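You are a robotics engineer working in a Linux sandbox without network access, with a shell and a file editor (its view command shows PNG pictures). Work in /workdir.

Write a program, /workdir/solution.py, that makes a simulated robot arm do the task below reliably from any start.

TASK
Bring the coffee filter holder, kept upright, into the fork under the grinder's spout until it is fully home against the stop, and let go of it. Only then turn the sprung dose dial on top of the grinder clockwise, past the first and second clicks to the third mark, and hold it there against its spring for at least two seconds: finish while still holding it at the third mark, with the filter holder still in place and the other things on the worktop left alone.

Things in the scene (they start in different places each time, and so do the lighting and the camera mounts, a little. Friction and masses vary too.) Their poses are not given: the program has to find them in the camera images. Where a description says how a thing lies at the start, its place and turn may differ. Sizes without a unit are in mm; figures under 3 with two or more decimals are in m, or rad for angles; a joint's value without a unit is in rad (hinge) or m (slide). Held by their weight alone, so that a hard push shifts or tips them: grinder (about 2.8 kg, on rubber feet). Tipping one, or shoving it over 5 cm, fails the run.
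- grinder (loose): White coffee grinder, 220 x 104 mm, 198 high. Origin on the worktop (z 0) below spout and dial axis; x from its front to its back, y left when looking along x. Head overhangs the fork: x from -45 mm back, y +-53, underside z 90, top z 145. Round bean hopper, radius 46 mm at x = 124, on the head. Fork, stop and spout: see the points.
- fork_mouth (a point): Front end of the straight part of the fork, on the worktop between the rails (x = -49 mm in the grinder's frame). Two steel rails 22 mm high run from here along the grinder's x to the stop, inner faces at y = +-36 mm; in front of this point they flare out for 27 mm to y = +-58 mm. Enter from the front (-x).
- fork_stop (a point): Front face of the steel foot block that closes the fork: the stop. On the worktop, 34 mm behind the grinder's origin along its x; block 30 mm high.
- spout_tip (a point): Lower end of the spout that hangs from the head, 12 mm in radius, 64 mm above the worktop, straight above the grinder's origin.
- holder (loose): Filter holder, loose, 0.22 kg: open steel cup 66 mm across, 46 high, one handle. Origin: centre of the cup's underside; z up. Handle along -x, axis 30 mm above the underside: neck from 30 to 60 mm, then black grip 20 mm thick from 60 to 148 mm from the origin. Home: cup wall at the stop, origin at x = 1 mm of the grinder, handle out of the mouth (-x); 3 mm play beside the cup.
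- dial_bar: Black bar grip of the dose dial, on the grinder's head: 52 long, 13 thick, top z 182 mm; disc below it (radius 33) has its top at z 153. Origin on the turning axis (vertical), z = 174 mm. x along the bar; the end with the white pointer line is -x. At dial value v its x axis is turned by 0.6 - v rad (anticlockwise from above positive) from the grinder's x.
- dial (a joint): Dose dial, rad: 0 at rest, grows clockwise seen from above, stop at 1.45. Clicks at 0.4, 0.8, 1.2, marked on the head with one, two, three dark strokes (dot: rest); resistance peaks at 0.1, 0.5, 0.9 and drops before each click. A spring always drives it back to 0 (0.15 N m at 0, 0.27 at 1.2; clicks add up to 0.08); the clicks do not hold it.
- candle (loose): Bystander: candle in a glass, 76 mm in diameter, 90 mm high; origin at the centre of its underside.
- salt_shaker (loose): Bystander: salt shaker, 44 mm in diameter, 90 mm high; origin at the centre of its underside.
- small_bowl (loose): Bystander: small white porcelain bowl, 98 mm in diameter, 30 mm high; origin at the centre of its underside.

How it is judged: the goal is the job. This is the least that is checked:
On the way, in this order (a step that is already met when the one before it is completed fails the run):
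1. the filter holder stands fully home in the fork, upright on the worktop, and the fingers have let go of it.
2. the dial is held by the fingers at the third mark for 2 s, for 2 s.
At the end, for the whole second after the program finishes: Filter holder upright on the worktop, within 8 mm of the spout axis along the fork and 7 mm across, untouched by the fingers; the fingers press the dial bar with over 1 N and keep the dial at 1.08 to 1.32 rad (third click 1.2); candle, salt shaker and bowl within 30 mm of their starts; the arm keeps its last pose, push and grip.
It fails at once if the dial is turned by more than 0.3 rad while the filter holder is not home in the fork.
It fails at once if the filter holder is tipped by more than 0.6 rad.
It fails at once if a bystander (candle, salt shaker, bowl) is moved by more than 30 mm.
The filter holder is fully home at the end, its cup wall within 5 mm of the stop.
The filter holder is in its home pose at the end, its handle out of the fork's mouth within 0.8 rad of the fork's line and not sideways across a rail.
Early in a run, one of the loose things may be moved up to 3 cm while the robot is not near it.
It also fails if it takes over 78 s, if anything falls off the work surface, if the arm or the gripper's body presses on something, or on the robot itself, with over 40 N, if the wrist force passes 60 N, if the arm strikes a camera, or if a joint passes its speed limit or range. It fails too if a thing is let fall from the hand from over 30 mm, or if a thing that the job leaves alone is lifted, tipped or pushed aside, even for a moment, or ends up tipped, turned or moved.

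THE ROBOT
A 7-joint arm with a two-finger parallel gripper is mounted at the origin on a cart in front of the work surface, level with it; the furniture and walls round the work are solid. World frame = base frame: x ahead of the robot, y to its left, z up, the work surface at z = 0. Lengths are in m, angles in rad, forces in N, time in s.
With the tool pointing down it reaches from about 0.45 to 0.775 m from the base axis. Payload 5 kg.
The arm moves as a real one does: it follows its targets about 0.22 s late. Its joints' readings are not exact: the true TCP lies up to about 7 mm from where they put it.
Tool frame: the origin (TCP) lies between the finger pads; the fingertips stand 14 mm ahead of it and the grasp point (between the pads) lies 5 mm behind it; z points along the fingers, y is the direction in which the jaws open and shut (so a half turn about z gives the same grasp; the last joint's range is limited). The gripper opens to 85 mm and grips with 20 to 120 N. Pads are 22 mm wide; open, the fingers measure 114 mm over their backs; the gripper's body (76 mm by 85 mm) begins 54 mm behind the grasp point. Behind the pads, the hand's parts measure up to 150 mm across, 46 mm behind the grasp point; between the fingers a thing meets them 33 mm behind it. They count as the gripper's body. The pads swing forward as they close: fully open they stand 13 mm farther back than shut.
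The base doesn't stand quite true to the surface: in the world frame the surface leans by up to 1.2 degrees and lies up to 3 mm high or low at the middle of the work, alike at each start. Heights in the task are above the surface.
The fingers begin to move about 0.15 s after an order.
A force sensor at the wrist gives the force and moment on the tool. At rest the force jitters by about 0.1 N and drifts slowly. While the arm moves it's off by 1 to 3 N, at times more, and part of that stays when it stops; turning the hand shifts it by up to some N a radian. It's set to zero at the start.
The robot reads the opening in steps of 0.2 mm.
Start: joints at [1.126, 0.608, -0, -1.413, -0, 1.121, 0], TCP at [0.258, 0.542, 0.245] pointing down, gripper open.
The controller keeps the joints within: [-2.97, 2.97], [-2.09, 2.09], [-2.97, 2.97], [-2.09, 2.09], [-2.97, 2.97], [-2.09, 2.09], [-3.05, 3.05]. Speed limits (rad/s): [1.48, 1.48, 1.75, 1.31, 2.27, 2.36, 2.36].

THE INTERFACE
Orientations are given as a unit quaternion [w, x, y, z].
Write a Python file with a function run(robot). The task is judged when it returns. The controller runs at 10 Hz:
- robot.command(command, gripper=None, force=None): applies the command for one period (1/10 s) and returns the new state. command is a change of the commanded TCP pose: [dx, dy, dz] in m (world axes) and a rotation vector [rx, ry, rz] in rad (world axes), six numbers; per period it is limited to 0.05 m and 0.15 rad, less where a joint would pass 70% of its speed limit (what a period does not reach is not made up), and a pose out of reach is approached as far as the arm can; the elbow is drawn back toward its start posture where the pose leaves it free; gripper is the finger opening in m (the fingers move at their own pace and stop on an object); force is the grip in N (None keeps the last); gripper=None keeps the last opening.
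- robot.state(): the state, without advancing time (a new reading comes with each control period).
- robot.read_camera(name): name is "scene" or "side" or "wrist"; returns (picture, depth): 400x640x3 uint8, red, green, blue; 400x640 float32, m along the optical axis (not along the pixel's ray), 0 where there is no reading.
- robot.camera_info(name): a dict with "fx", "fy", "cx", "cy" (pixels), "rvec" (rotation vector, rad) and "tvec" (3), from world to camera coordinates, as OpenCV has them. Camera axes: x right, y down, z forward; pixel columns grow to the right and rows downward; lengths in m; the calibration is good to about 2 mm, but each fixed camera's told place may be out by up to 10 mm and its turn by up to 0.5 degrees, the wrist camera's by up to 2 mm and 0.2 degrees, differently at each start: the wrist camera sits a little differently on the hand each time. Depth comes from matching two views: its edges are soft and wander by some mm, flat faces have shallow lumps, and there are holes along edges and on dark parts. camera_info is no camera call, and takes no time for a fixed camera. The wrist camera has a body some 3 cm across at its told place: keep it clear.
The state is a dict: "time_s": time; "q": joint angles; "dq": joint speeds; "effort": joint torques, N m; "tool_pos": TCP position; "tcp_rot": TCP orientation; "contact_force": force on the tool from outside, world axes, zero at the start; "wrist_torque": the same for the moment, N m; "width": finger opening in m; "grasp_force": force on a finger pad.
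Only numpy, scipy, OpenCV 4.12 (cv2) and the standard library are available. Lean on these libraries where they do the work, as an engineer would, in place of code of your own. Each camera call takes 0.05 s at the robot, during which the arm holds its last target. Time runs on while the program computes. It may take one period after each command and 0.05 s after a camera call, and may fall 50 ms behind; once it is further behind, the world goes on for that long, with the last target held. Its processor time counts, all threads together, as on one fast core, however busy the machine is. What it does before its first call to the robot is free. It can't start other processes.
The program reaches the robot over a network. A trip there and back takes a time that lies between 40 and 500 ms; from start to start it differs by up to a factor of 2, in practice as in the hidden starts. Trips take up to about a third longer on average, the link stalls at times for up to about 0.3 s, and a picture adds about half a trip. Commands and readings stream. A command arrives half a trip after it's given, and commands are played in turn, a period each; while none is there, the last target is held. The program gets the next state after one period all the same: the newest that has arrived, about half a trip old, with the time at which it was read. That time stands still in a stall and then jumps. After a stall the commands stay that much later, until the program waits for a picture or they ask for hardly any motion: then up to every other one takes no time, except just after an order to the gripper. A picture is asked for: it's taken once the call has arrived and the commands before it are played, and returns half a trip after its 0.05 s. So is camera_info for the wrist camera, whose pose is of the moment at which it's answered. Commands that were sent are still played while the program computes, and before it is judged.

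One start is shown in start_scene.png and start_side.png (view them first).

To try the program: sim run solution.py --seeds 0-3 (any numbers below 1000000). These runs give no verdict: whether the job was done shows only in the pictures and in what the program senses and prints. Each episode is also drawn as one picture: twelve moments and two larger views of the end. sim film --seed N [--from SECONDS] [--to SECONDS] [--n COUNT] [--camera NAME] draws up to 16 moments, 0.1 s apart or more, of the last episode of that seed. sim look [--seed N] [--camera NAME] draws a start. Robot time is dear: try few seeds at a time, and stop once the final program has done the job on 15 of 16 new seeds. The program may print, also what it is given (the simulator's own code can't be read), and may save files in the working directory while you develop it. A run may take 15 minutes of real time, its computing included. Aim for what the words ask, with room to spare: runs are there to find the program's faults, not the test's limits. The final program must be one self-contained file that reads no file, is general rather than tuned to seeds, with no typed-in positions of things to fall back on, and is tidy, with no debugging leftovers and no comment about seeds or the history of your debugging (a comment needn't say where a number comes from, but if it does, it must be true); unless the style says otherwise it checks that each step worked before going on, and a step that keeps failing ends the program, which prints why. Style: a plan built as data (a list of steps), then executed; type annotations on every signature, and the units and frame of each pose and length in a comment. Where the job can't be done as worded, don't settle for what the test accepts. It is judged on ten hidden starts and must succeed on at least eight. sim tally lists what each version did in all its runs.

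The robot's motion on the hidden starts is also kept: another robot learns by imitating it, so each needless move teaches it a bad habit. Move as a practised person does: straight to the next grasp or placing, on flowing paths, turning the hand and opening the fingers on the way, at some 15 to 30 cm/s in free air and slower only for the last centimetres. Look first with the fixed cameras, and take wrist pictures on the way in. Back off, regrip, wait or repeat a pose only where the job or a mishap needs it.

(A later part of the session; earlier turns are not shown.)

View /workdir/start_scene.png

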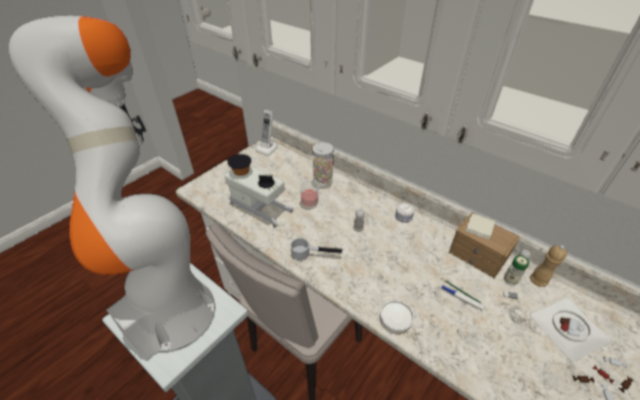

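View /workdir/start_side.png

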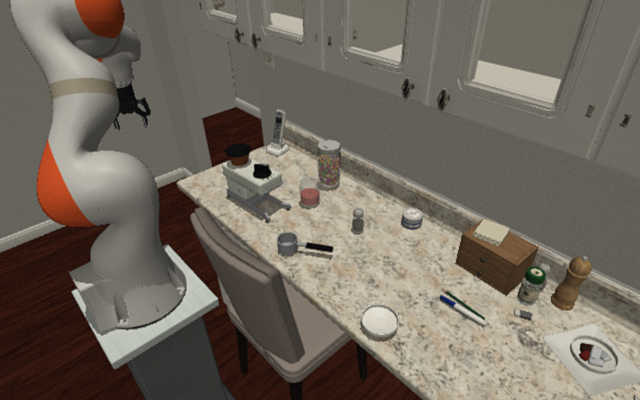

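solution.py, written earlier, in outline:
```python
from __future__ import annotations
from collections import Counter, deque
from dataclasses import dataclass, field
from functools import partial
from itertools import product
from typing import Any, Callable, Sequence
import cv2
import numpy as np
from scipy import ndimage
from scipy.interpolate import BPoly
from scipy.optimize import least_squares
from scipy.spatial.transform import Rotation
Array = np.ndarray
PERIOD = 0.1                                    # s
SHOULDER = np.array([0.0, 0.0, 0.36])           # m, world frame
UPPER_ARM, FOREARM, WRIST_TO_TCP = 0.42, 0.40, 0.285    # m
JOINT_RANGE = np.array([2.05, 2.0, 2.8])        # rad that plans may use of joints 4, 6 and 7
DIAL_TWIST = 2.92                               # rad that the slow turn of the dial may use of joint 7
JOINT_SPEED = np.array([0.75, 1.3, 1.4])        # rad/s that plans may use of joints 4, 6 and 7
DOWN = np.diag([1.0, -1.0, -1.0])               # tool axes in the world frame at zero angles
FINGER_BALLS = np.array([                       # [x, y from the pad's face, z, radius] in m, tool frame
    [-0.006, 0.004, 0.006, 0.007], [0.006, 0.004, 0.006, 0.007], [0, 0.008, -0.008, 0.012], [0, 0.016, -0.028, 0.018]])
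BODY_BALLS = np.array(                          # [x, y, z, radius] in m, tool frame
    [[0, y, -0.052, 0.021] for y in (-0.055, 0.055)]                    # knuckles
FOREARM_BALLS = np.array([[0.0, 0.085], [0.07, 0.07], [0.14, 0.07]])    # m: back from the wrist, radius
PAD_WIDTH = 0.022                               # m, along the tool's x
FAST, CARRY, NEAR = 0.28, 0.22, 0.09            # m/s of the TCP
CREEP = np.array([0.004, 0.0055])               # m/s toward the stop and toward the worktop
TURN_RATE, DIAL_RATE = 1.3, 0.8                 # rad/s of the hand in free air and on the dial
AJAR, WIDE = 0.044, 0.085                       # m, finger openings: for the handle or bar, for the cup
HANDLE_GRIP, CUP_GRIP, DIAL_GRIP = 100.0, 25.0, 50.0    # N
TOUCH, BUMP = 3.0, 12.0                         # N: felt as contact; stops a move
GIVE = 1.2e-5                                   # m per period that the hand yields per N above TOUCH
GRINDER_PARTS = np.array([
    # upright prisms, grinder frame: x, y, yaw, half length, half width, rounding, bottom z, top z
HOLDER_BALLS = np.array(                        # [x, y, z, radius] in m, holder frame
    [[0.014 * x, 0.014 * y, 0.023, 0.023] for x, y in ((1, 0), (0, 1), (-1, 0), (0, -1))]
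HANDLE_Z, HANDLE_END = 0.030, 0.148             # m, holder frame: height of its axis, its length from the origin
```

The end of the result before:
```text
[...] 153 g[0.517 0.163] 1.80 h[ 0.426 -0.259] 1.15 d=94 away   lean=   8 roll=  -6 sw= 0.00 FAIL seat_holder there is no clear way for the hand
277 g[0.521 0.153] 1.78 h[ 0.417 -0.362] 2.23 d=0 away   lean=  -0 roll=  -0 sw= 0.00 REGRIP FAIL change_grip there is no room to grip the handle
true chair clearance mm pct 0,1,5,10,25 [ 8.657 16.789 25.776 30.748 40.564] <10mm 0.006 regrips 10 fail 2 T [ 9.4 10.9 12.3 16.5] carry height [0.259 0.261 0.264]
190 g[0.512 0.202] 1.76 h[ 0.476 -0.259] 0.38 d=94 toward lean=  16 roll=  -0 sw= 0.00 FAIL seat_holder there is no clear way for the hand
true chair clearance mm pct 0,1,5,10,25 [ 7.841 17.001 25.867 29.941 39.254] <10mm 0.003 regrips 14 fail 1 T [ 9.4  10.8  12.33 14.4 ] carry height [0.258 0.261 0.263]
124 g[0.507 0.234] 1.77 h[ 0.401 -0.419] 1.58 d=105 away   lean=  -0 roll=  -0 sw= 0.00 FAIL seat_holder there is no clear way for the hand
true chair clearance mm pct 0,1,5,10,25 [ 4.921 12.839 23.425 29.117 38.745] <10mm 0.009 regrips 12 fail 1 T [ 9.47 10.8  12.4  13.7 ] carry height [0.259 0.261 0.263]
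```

```bash
cd /workdir && (for r in 2 3 4 5; do R=$r python3 chair4.py data/scenes_before.pkl 300 > b$r.txt & done; wait); cat b2.txt b3.txt b4.txt b5.txt | cut -c1-250
python3 - <<'E'
import pickle,numpy as np,cv2,sys
sys.path.insert(0,'/workdir');import solution as S
A=pickle.load(open('/workdir/data/scenes_before.pkl','rb'));B=pickle.load(open('/workdir/data/scenes.pkl','rb'))
T=[]
for i in (88%36,153%36,190%36,124%36,277%36,221%36):
    a=A[i].clutter[:,:,7]==0;b=B[i].clutter[:,:,7]==0
    im=np.full(a.shape+(3,),255,np.uint8);im[b]=(0,0,255);im[a]=(60,60,60)
    im=cv2.resize(im[::-1,::-1],None,fx=4,fy=4,interpolation=0);cv2.rectangle(im,(0,0),im.shape[1::-1],(0,0,0),2);T.append(im)
cv2.imwrite('/workdir/a.png',np.vstack([np.hstack(T[i:i+2]) for i in (0,2,4)]))
E
```

View /workdir/a.png

```text
88 g[0.512 0.169] 1.77 h[ 0.475 -0.098] 0.10 d=0 away   lean=   8 roll=  -0 sw= 0.00 REGRIP FAIL change_grip there is no room to grip the handle
true chair clearance mm pct 0,1,5,10,25 [-15.038  -0.792   8.824  12.777  28.165] <10mm 0.06 regrips 19 fail 1 T [ 9.4 10.8 12.7 15. ] carry height [0.259 0.261 0.263]
153 g[0.517 0.163] 1.80 h[ 0.426 -0.259] 1.15 d=94 away   lean=   8 roll=  -6 sw= 0.00 FAIL seat_holder there is no clear way for the hand
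277 g[0.521 0.153] 1.78 h[ 0.417 -0.362] 2.23 d=0 away   lean=  -0 roll=  -0 sw= 0.00 REGRIP FAIL change_grip there is no room to grip the handle
true chair clearance mm pct 0,1,5,10,25 [-10.347   4.963   9.455  14.87   30.986] <10mm 0.06 regrips 7 fail 2 T [ 9.365 10.9   12.3   16.5  ] carry height [0.258 0.26  0.262]
190 g[0.512 0.202] 1.76 h[ 0.476 -0.259] 0.38 d=94 toward lean=  16 roll=  -0 sw= 0.00 FAIL seat_holder there is no clear way for the hand
true chair clearance mm pct 0,1,5,10,25 [-7.716  4.343 10.829 14.938 29.284] <10mm 0.045 regrips 11 fail 1 T [ 9.4 10.8 12.3 14.4] carry height [0.258 0.261 0.263]
124 g[0.507 0.234] 1.77 h[ 0.401 -0.419] 1.58 d=105 away   lean=  -0 roll=  -0 sw= 0.00 FAIL seat_holder there is no clear way for the hand
true chair clearance mm pct 0,1,5,10,25 [-10.54    2.399   8.273  13.308  29.541] <10mm 0.066 regrips 7 fail 1 T [ 9.47 10.8  12.3  13.7 ] carry height [0.258 0.261 0.263]
```

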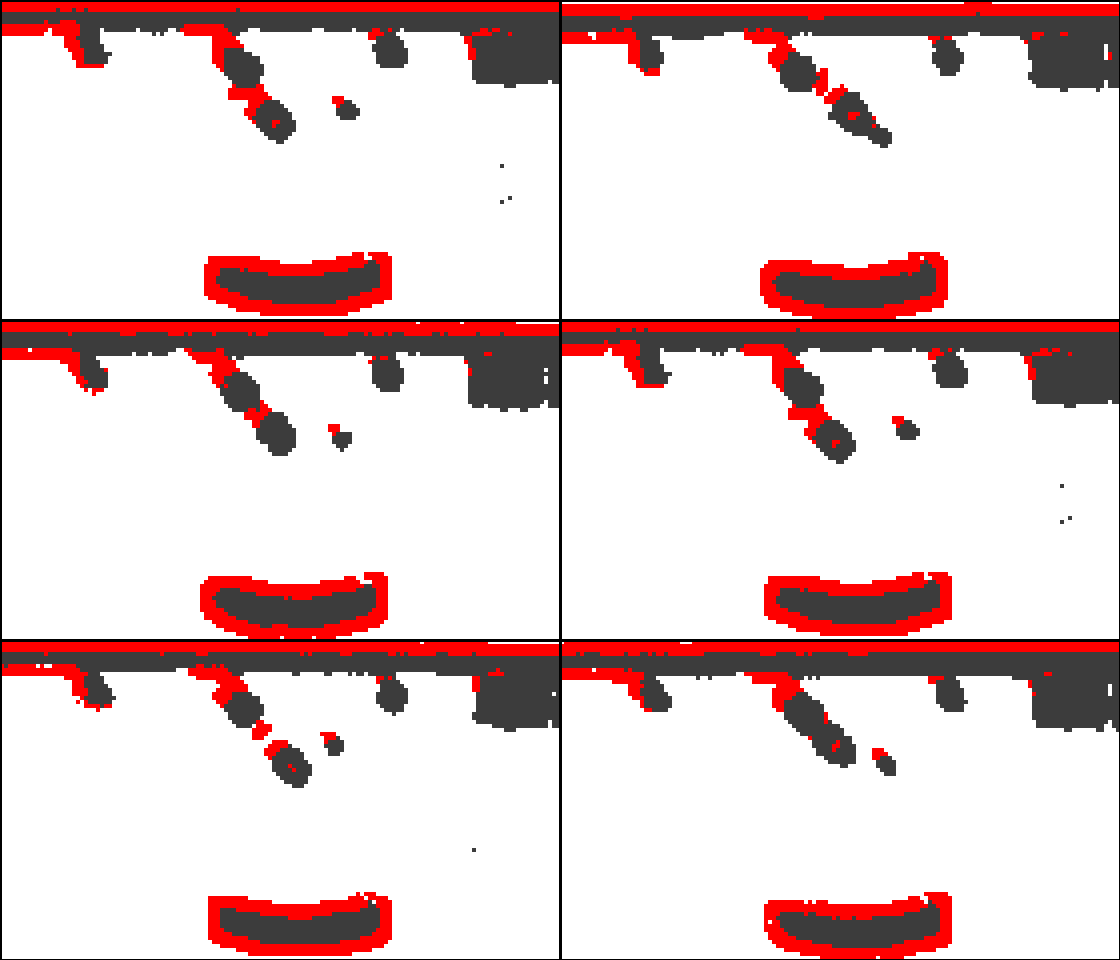

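```bash
cd /workdir && sim run solution.py --seeds 213 && sim film --seed 213 --from 10.4 --to 12.6 --n 12 --camera side
```

```text
seed 213: ran (27.87 s, 0.74 s of it while the program computed)
  peaks (forces smoothed over 0.04 s; joint_speed as a share of its limit): {'wrist_N': 17.21, 'joint_speed': 0.53}
  printed:
    The filter holder is home and the dial is held at the third mark.
seed 213 drawn, picture: /workdir/pics/film_82_213.png
1 run
picture: /workdir/pics/part_5_213.png
```

View /workdir/pics/part_5_213.png

View /workdir/pics/film_82_213.png

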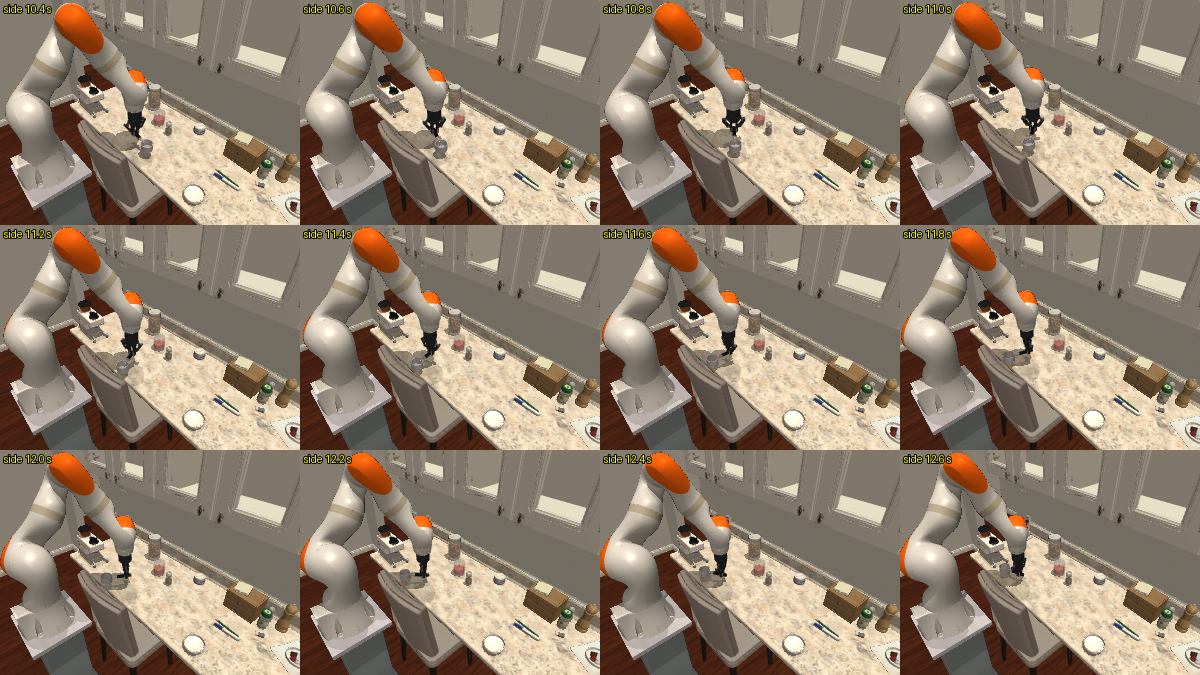

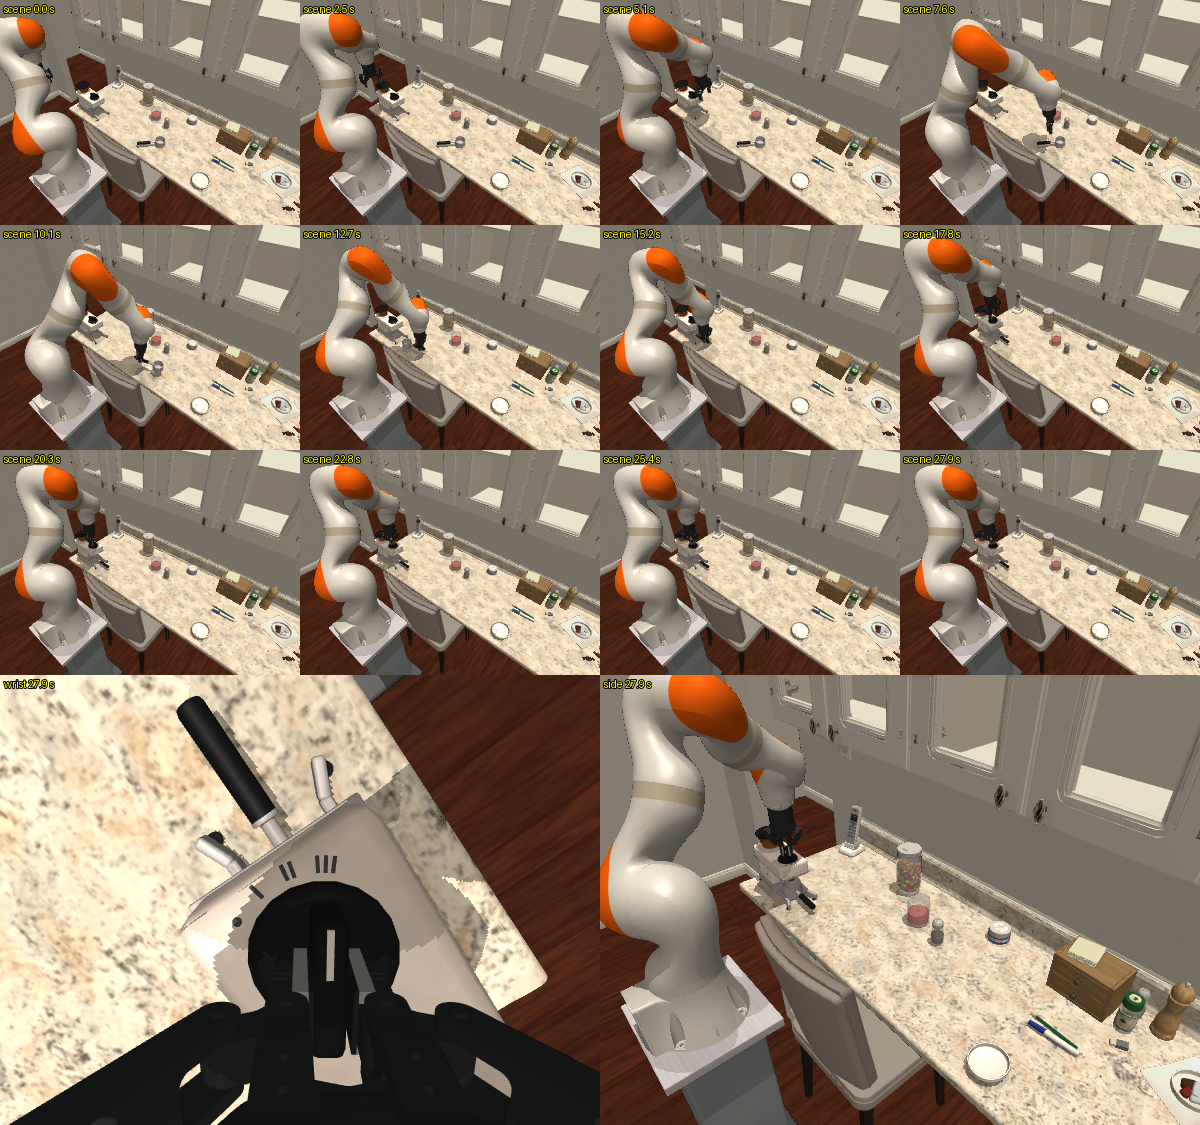

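```bash
cd /workdir && sim run solution.py --seeds 300-303
```

```text
seed 300: ran (23.94 s, 0.78 s of it while the program computed)
  peaks (forces smoothed over 0.04 s; joint_speed as a share of its limit): {'wrist_N': 14.91, 'joint_speed': 0.46}
  printed:
    The filter holder is home and the dial is held at the third mark.
seed 301: ran (25.17 s, 0.73 s of it while the program computed)
  peaks (forces smoothed over 0.04 s; joint_speed as a share of its limit): {'wrist_N': 13.8, 'joint_speed': 0.48}
  printed:
    The filter holder is home and the dial is held at the third mark.
seed 302: ran (24.29 s, 0.81 s of it while the program computed)
  peaks (forces smoothed over 0.04 s; joint_speed as a share of its limit): {'wrist_N': 14.2, 'joint_speed': 0.47}
  printed:
    The filter holder is home and the dial is held at the third mark.
seed 303: ran (24.42 s, 0.73 s of it while the program computed)
  peaks (forces smoothed over 0.04 s; joint_speed as a share of its limit): {'wrist_N': 15.88, 'joint_speed': 0.39}
  printed:
    The filter holder is home and the dial is held at the third mark.
seed 300 drawn, picture: /workdir/pics/film_86_300.png
seed 301 drawn, picture: /workdir/pics/film_86_301.png
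seed 302 drawn, picture: /workdir/pics/film_86_302.png
seed 303 drawn, picture: /workdir/pics/film_86_303.png
4 run
```

```bash
cd /workdir && cat > sheet.py <<'E'
import sys,glob,cv2,numpy as np
rows=[]
for s in sys.argv[1:]:
    im=cv2.imread(sorted(glob.glob(f'pics/film_*_{s}.png'))[-1])
    left=np.vstack([im[0:225,0:300],im[450:675,900:1200]]);r=np.hstack([left,im[675:1125]])
    cv2.putText(r,s,(310,440),0,1,(0,255,255),2);rows.append(r)
cv2.imwrite('a.png',np.vstack(rows))
E
python3 sheet.py 300 301 302 303
```

View /workdir/a.png

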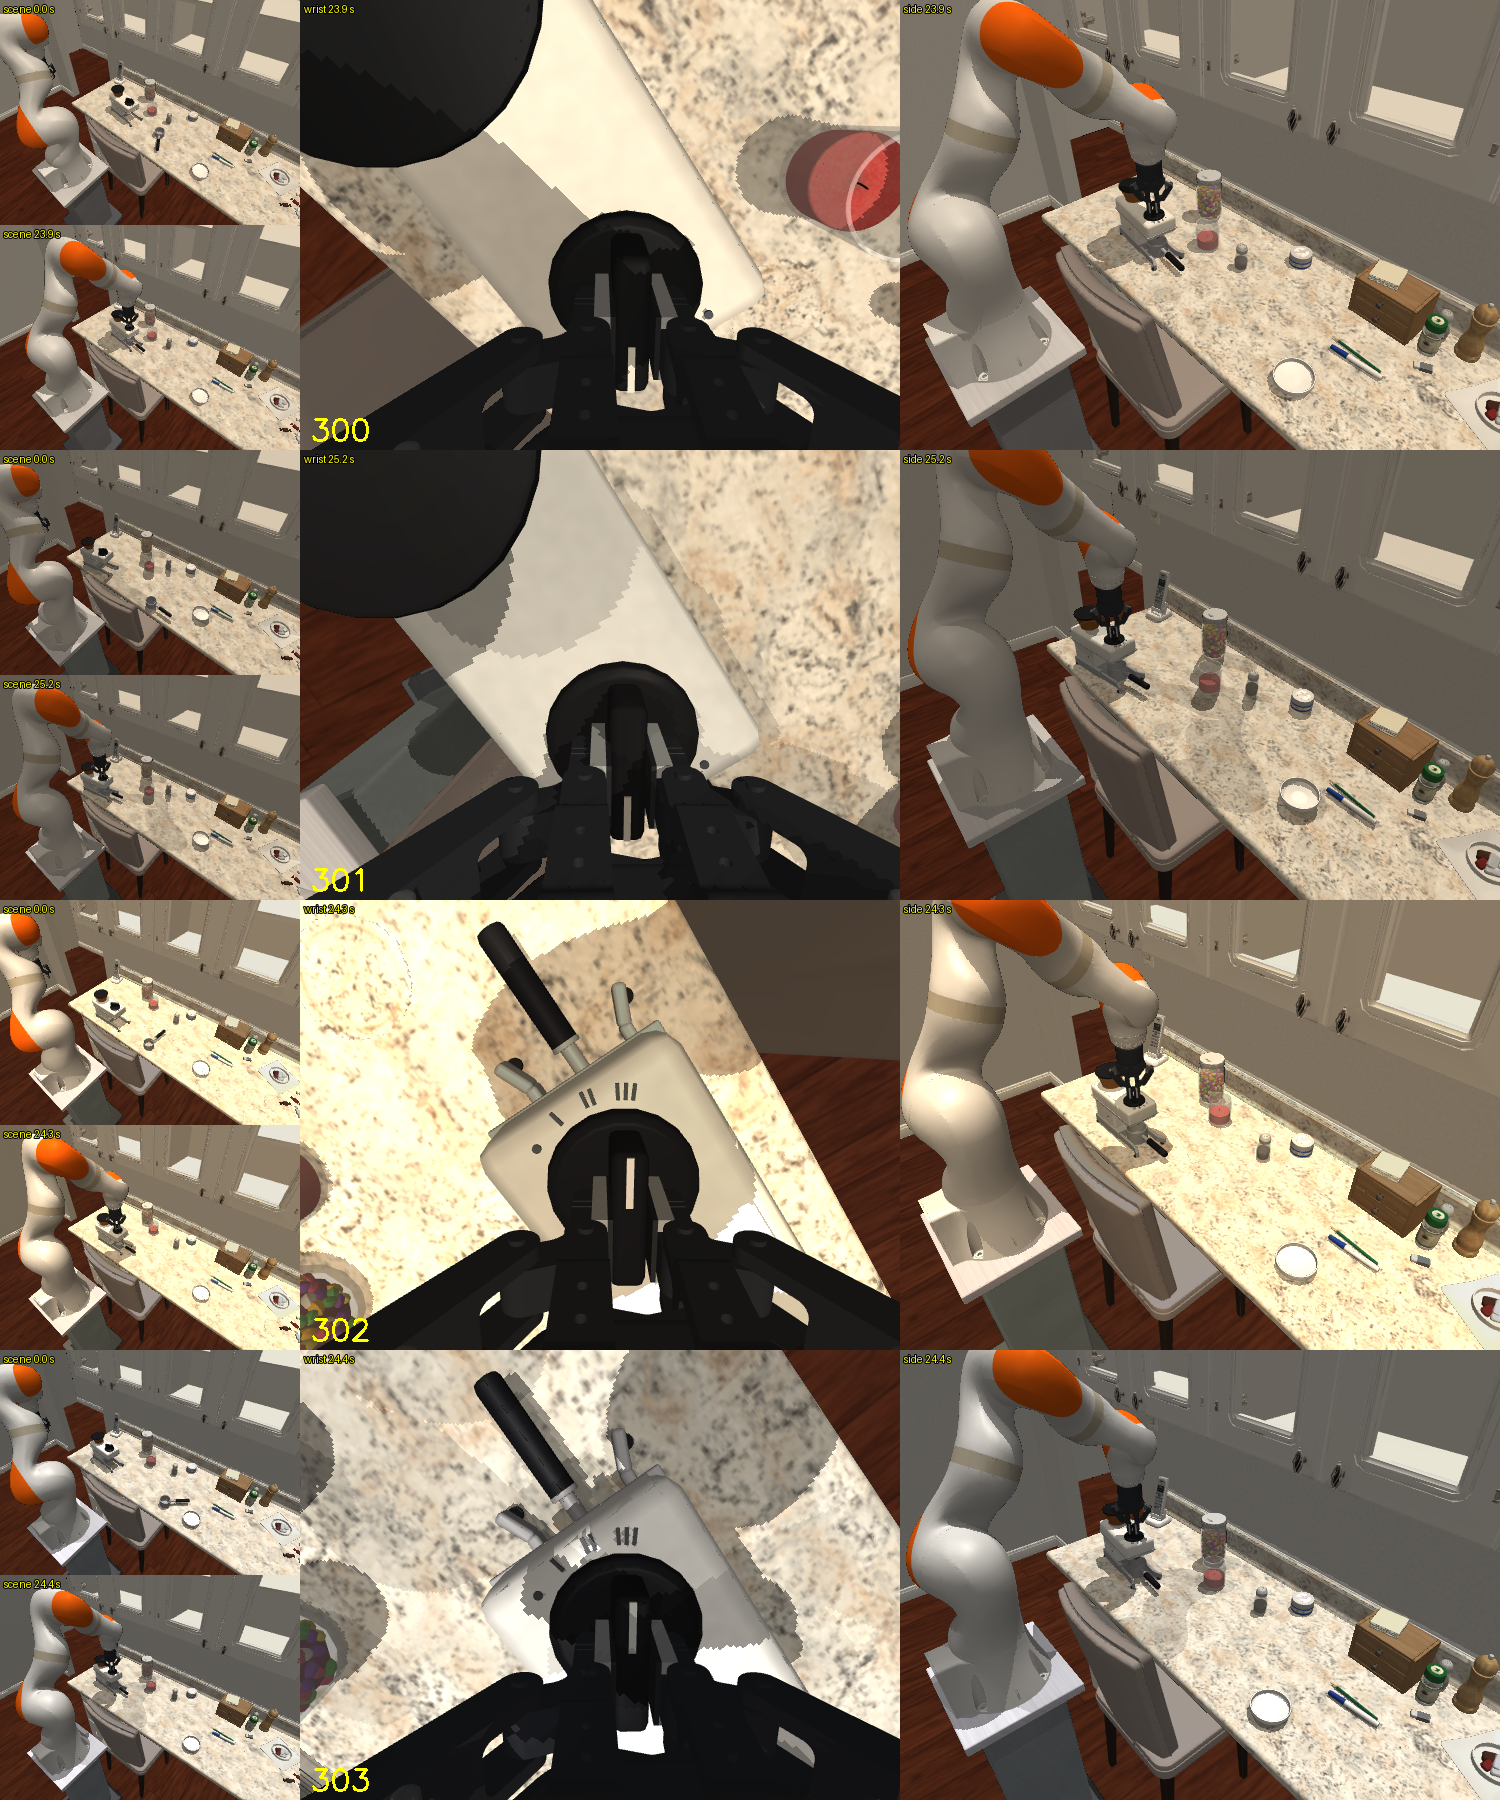

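```bash
cd /workdir && sim run solution.py --seeds 304-307 && python3 sheet.py 304 305 306 307
```

View /workdir/a.png

```text
seed 304: ran (25.96 s, 0.77 s of it while the program computed)
  peaks (forces smoothed over 0.04 s; joint_speed as a share of its limit): {'wrist_N': 12.56, 'joint_speed': 0.47}
  printed:
    The filter holder is home and the dial is held at the third mark.
seed 305: ran (27.22 s, 0.68 s of it while the program computed)
  peaks (forces smoothed over 0.04 s; joint_speed as a share of its limit): {'wrist_N': 14.9, 'joint_speed': 0.49}
  printed:
    The filter holder is home and the dial is held at the third mark.
seed 306: ran (25.51 s, 0.76 s of it while the program computed)
  peaks (forces smoothed over 0.04 s; joint_speed as a share of its limit): {'wrist_N': 12.26, 'joint_speed': 0.5}
  printed:
    The filter holder is home and the dial is held at the third mark.
seed 307: ran (24.96 s, 0.82 s of it while the program computed)
  peaks (forces smoothed over 0.04 s; joint_speed as a share of its limit): {'wrist_N': 13.5, 'joint_speed': 0.44}
  printed:
    The filter holder is home and the dial is held at the third mark.
seed 304 drawn, picture: /workdir/pics/film_90_304.png
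seed 305 drawn, picture: /workdir/pics/film_90_305.png
seed 306 drawn, picture: /workdir/pics/film_90_306.png
seed 307 drawn, picture: /workdir/pics/film_90_307.png
4 run
```

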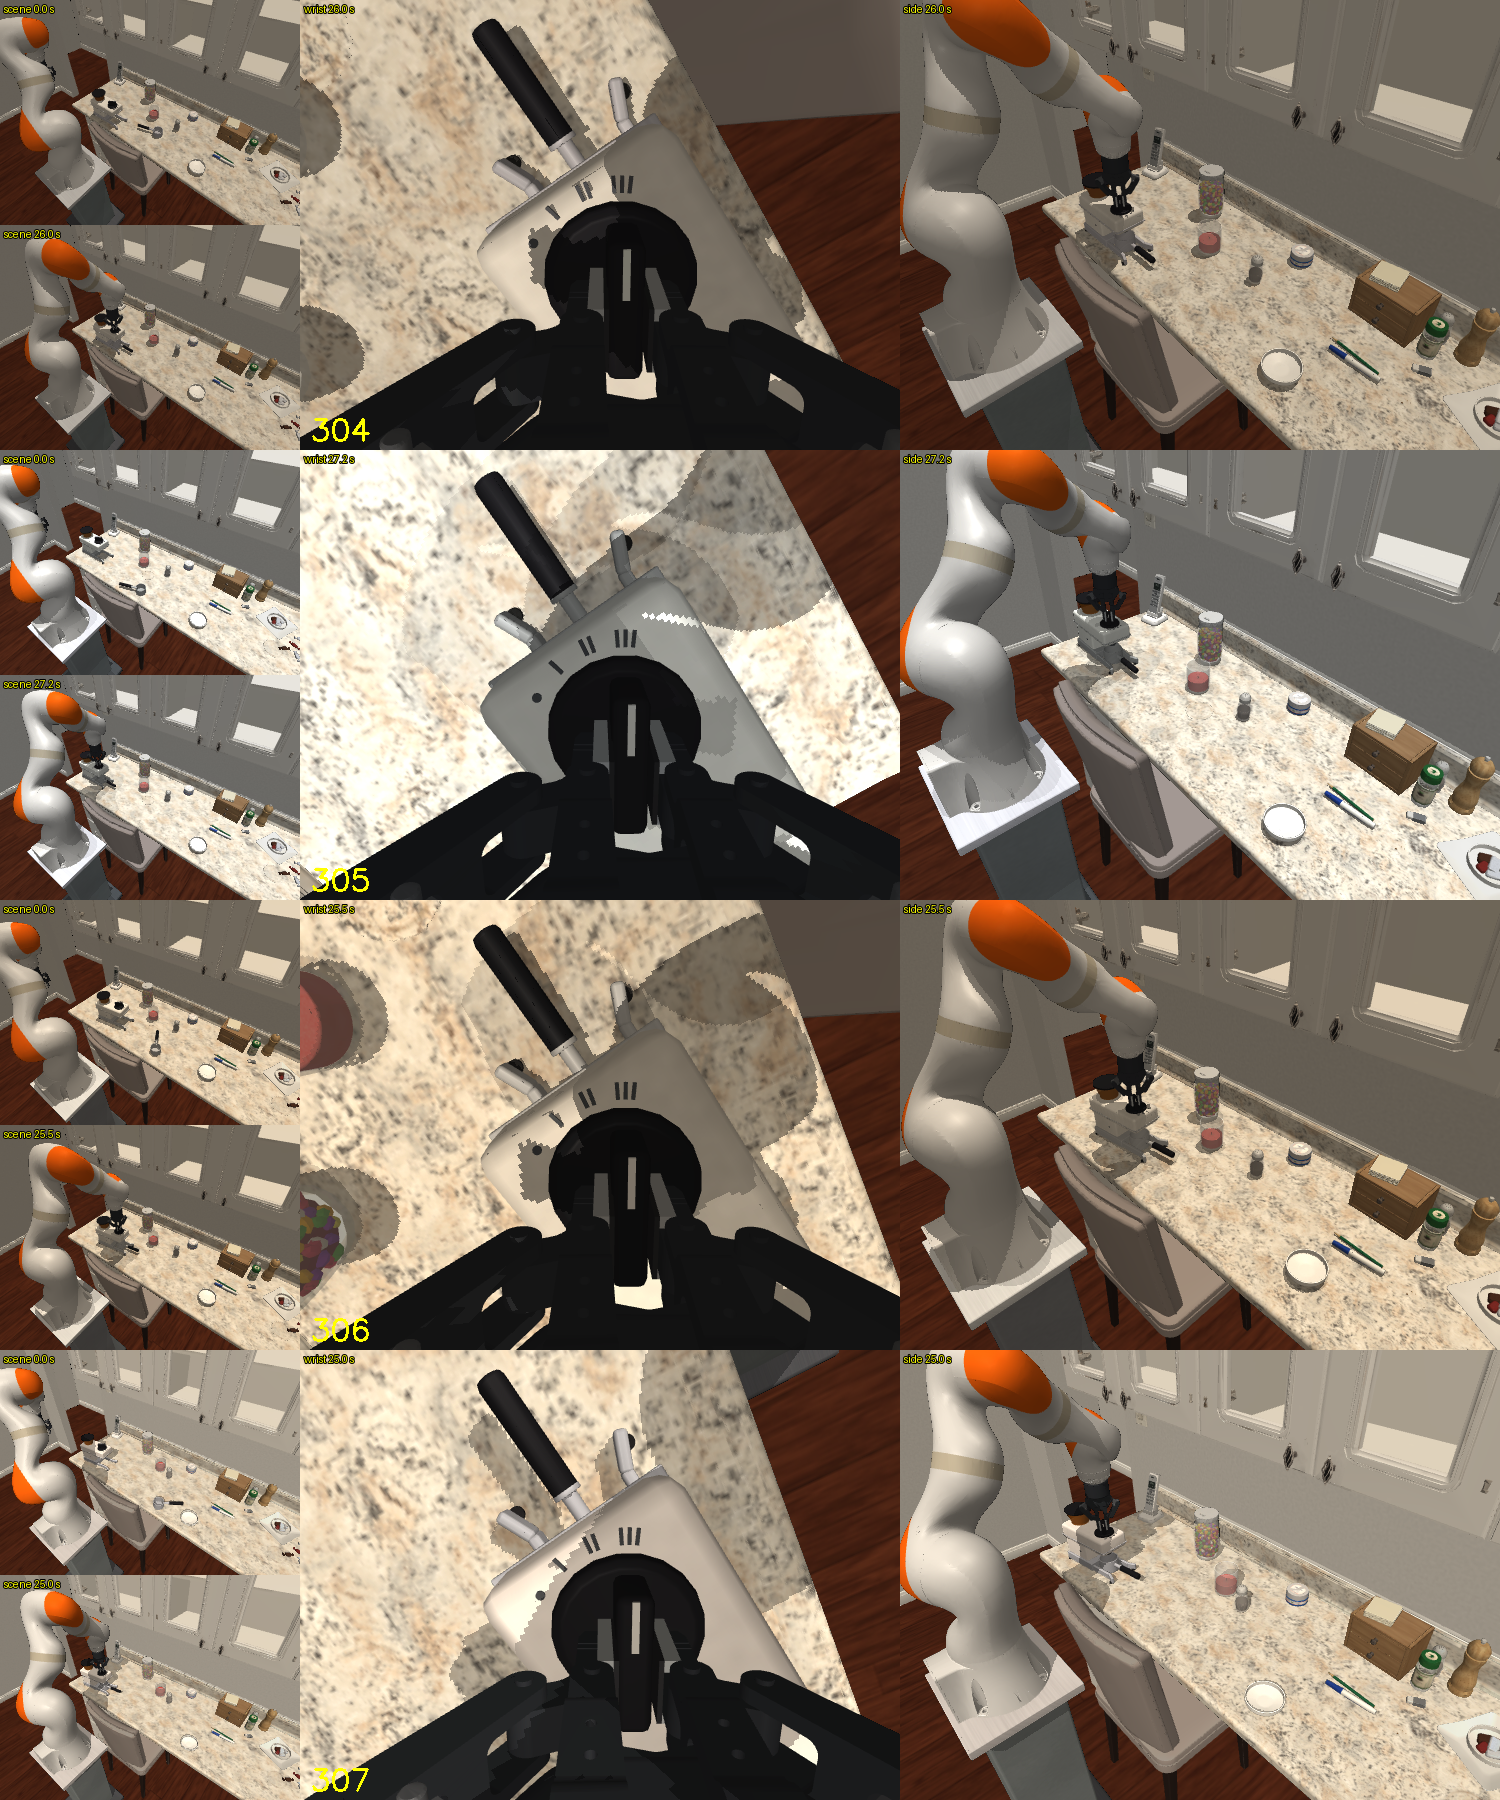

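```bash
cd /workdir && sim run solution.py --seeds 308-311 && python3 sheet.py 308 309 310 311
```

View /workdir/a.png

```text
seed 308: ran (25.72 s, 0.72 s of it while the program computed)
  peaks (forces smoothed over 0.04 s; joint_speed as a share of its limit): {'wrist_N': 14.49, 'joint_speed': 0.5}
  printed:
    The filter holder is home and the dial is held at the third mark.
seed 309: ran (23.48 s, 0.86 s of it while the program computed)
  peaks (forces smoothed over 0.04 s; joint_speed as a share of its limit): {'wrist_N': 12.83, 'joint_speed': 0.43}
  printed:
    The filter holder is home and the dial is held at the third mark.
seed 310: ran (24.23 s, 0.69 s of it while the program computed)
  peaks (forces smoothed over 0.04 s; joint_speed as a share of its limit): {'wrist_N': 16.75, 'joint_speed': 0.37}
  printed:
    The filter holder is home and the dial is held at the third mark.
seed 311: ran (24.08 s, 0.79 s of it while the program computed)
  peaks (forces smoothed over 0.04 s; joint_speed as a share of its limit): {'wrist_N': 13.82, 'joint_speed': 0.45}
  printed:
    The filter holder is home and the dial is held at the third mark.
seed 308 drawn, picture: /workdir/pics/film_94_308.png
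seed 309 drawn, picture: /workdir/pics/film_94_309.png
seed 310 drawn, picture: /workdir/pics/film_94_310.png
seed 311 drawn, picture: /workdir/pics/film_94_311.png
4 run
```

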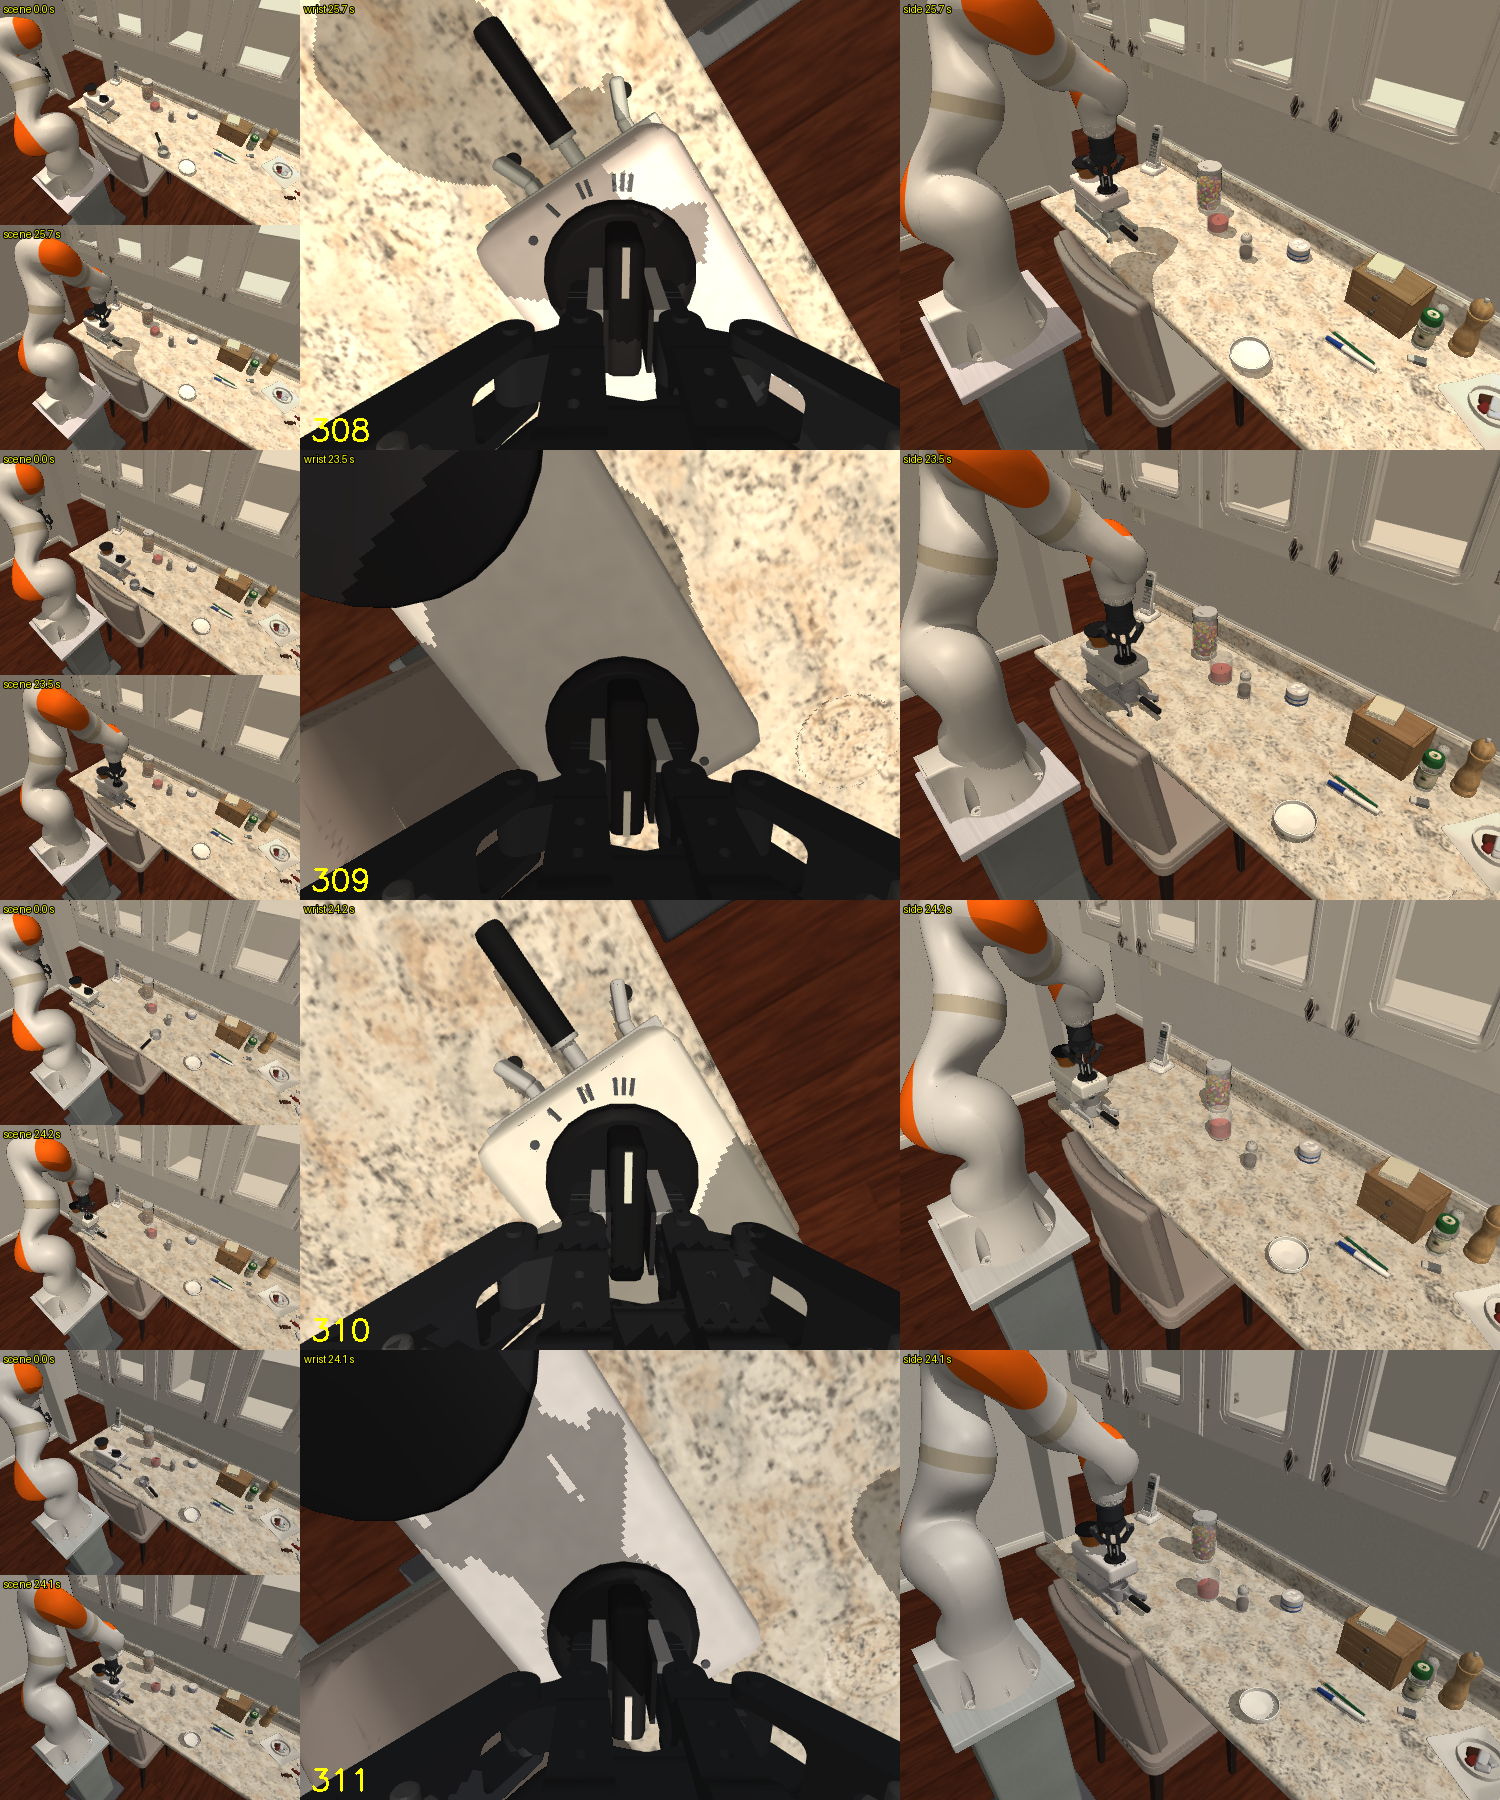

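```bash
cd /workdir && sim run solution.py --seeds 312-314 && python3 sheet.py 312 313 314
```

View /workdir/a.png

```text
seed 312: ran (25.36 s, 0.73 s of it while the program computed)
  peaks (forces smoothed over 0.04 s; joint_speed as a share of its limit): {'wrist_N': 13.34, 'joint_speed': 0.57}
  printed:
    The filter holder is home and the dial is held at the third mark.
seed 313: ran (26.36 s, 0.75 s of it while the program computed)
  peaks (forces smoothed over 0.04 s; joint_speed as a share of its limit): {'wrist_N': 14.57, 'joint_speed': 0.52}
  printed:
    The filter holder is home and the dial is held at the third mark.
seed 314: ran (25.03 s, 0.77 s of it while the program computed)
  peaks (forces smoothed over 0.04 s; joint_speed as a share of its limit): {'wrist_N': 13.78, 'joint_speed': 0.53}
  printed:
    The filter holder is home and the dial is held at the third mark.
seed 312 drawn, picture: /workdir/pics/film_97_312.png
seed 313 drawn, picture: /workdir/pics/film_97_313.png
seed 314 drawn, picture: /workdir/pics/film_97_314.png
3 run
```

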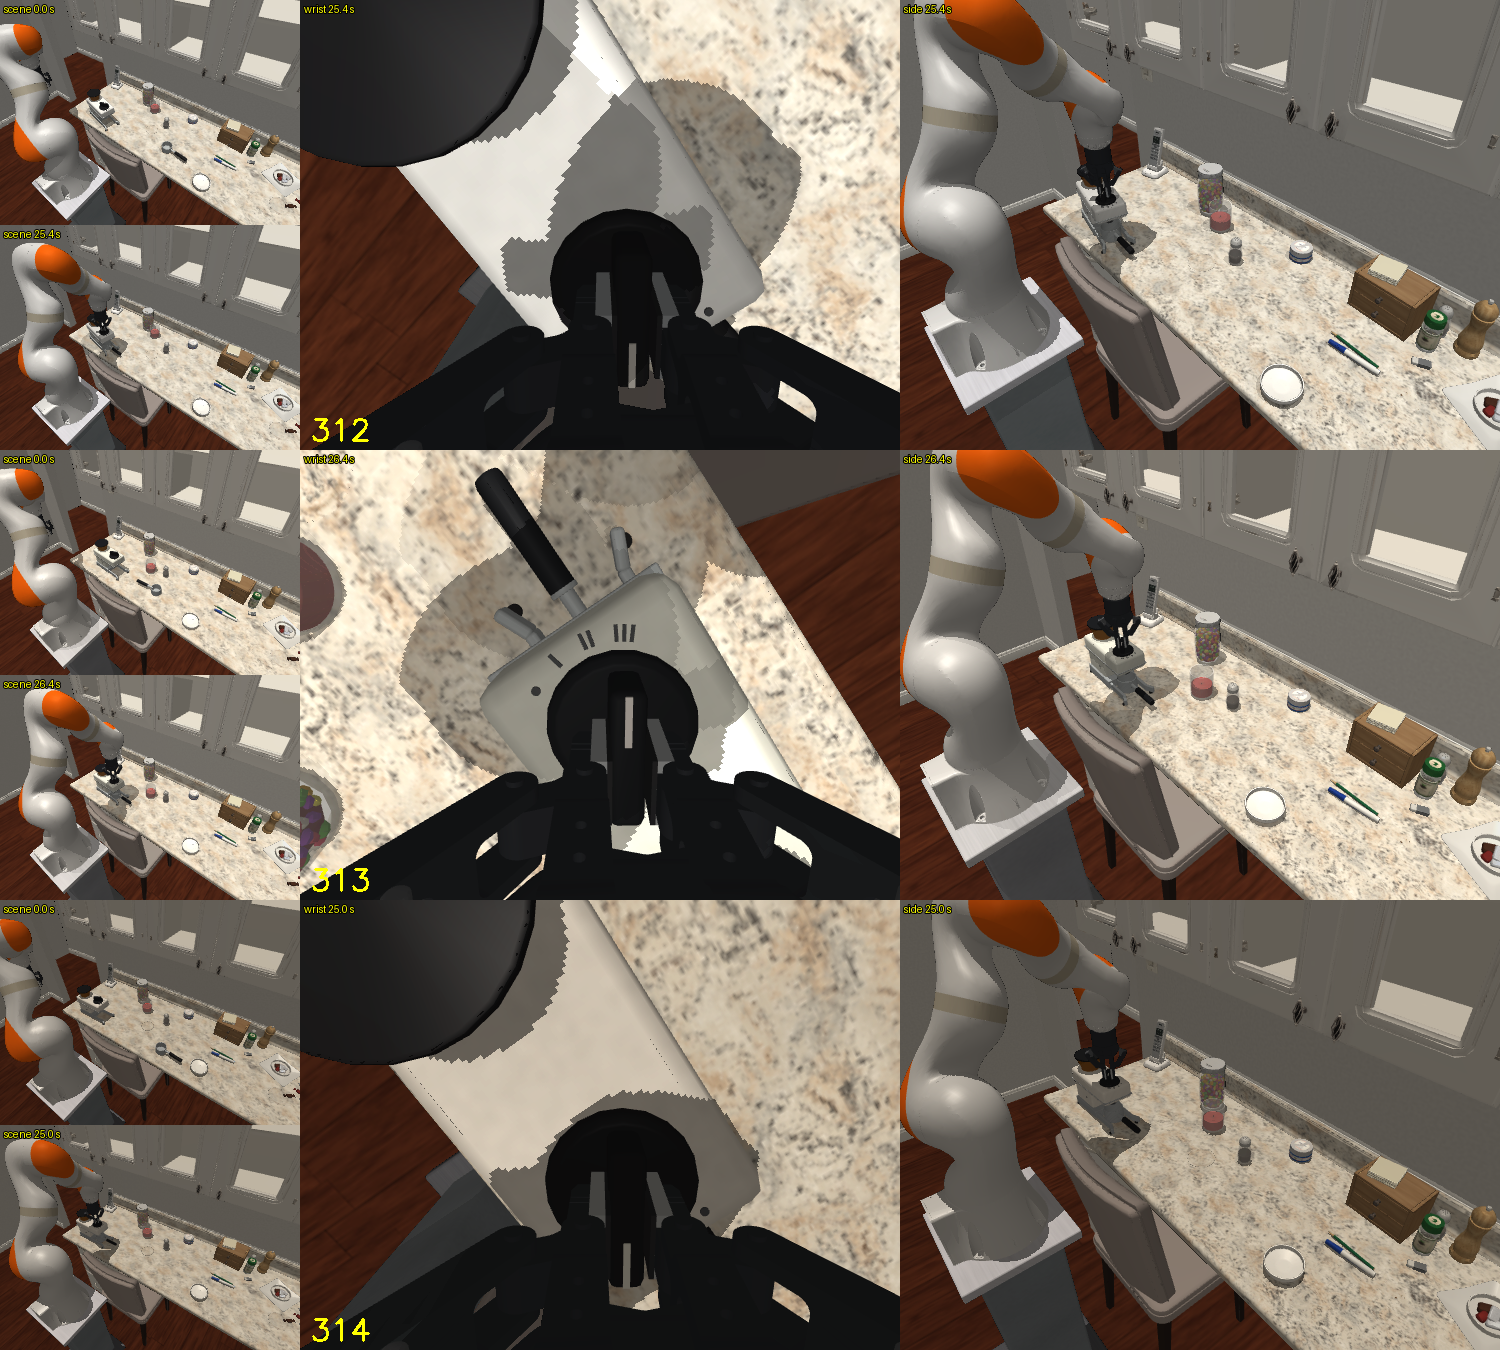

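```bash
cd /workdir && sim tally; grep -n -i -E "seed|debug|open\(|pickle|TODO" solution.py; wc -l solution.py
```

```text
version 1, grab.py: 6 runs, on seeds 0-5; peak wrist force 0 N, highest fall 0 mm, largest shift of a thing to be left alone 0 mm
version 2, grab.py: 30 runs, on seeds 6-35; peak wrist force 0 N, highest fall 0 mm, largest shift of a thing to be left alone 0 mm
version 3, explore.py: 4 runs, on seeds 0-3; peak wrist force 1 N, highest fall 0 mm, largest shift of a thing to be left alone 0 mm
version 4, dev.py: 2 runs, on seeds 3; peak wrist force 37 N, highest fall 0 mm, largest shift of a thing to be left alone 0 mm
version 5, dev.py: 3 runs, on seeds 3,17,26; peak wrist force 21 N, highest fall 0 mm, largest shift of a thing to be left alone 0 mm
version 6, dev.py: 4 runs, on seeds 0,8,19,28; peak wrist force 61 N, highest fall 0 mm, largest shift of a thing to be left alone 0 mm
version 7, dev.py: 15 runs, on seeds 0,7,20,27-28,32,100-105; peak wrist force 60 N, highest fall 0 mm, largest shift of a thing to be left alone 0 mm
version 8, fault.py: 1 runs, on seeds 29; peak wrist force 13 N, highest fall 0 mm, largest shift of a thing to be left alone 0 mm
version 9, solution.py: 16 runs, on seeds 200-215; peak wrist force 60 N, highest fall 0 mm, largest shift of a thing to be left alone 0 mm
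version 10, solution.py as it stands: 16 runs, on seeds 213,300-314; peak wrist force 17 N, highest fall 0 mm, largest shift of a thing to be left alone 0 mm
969 solution.py
```

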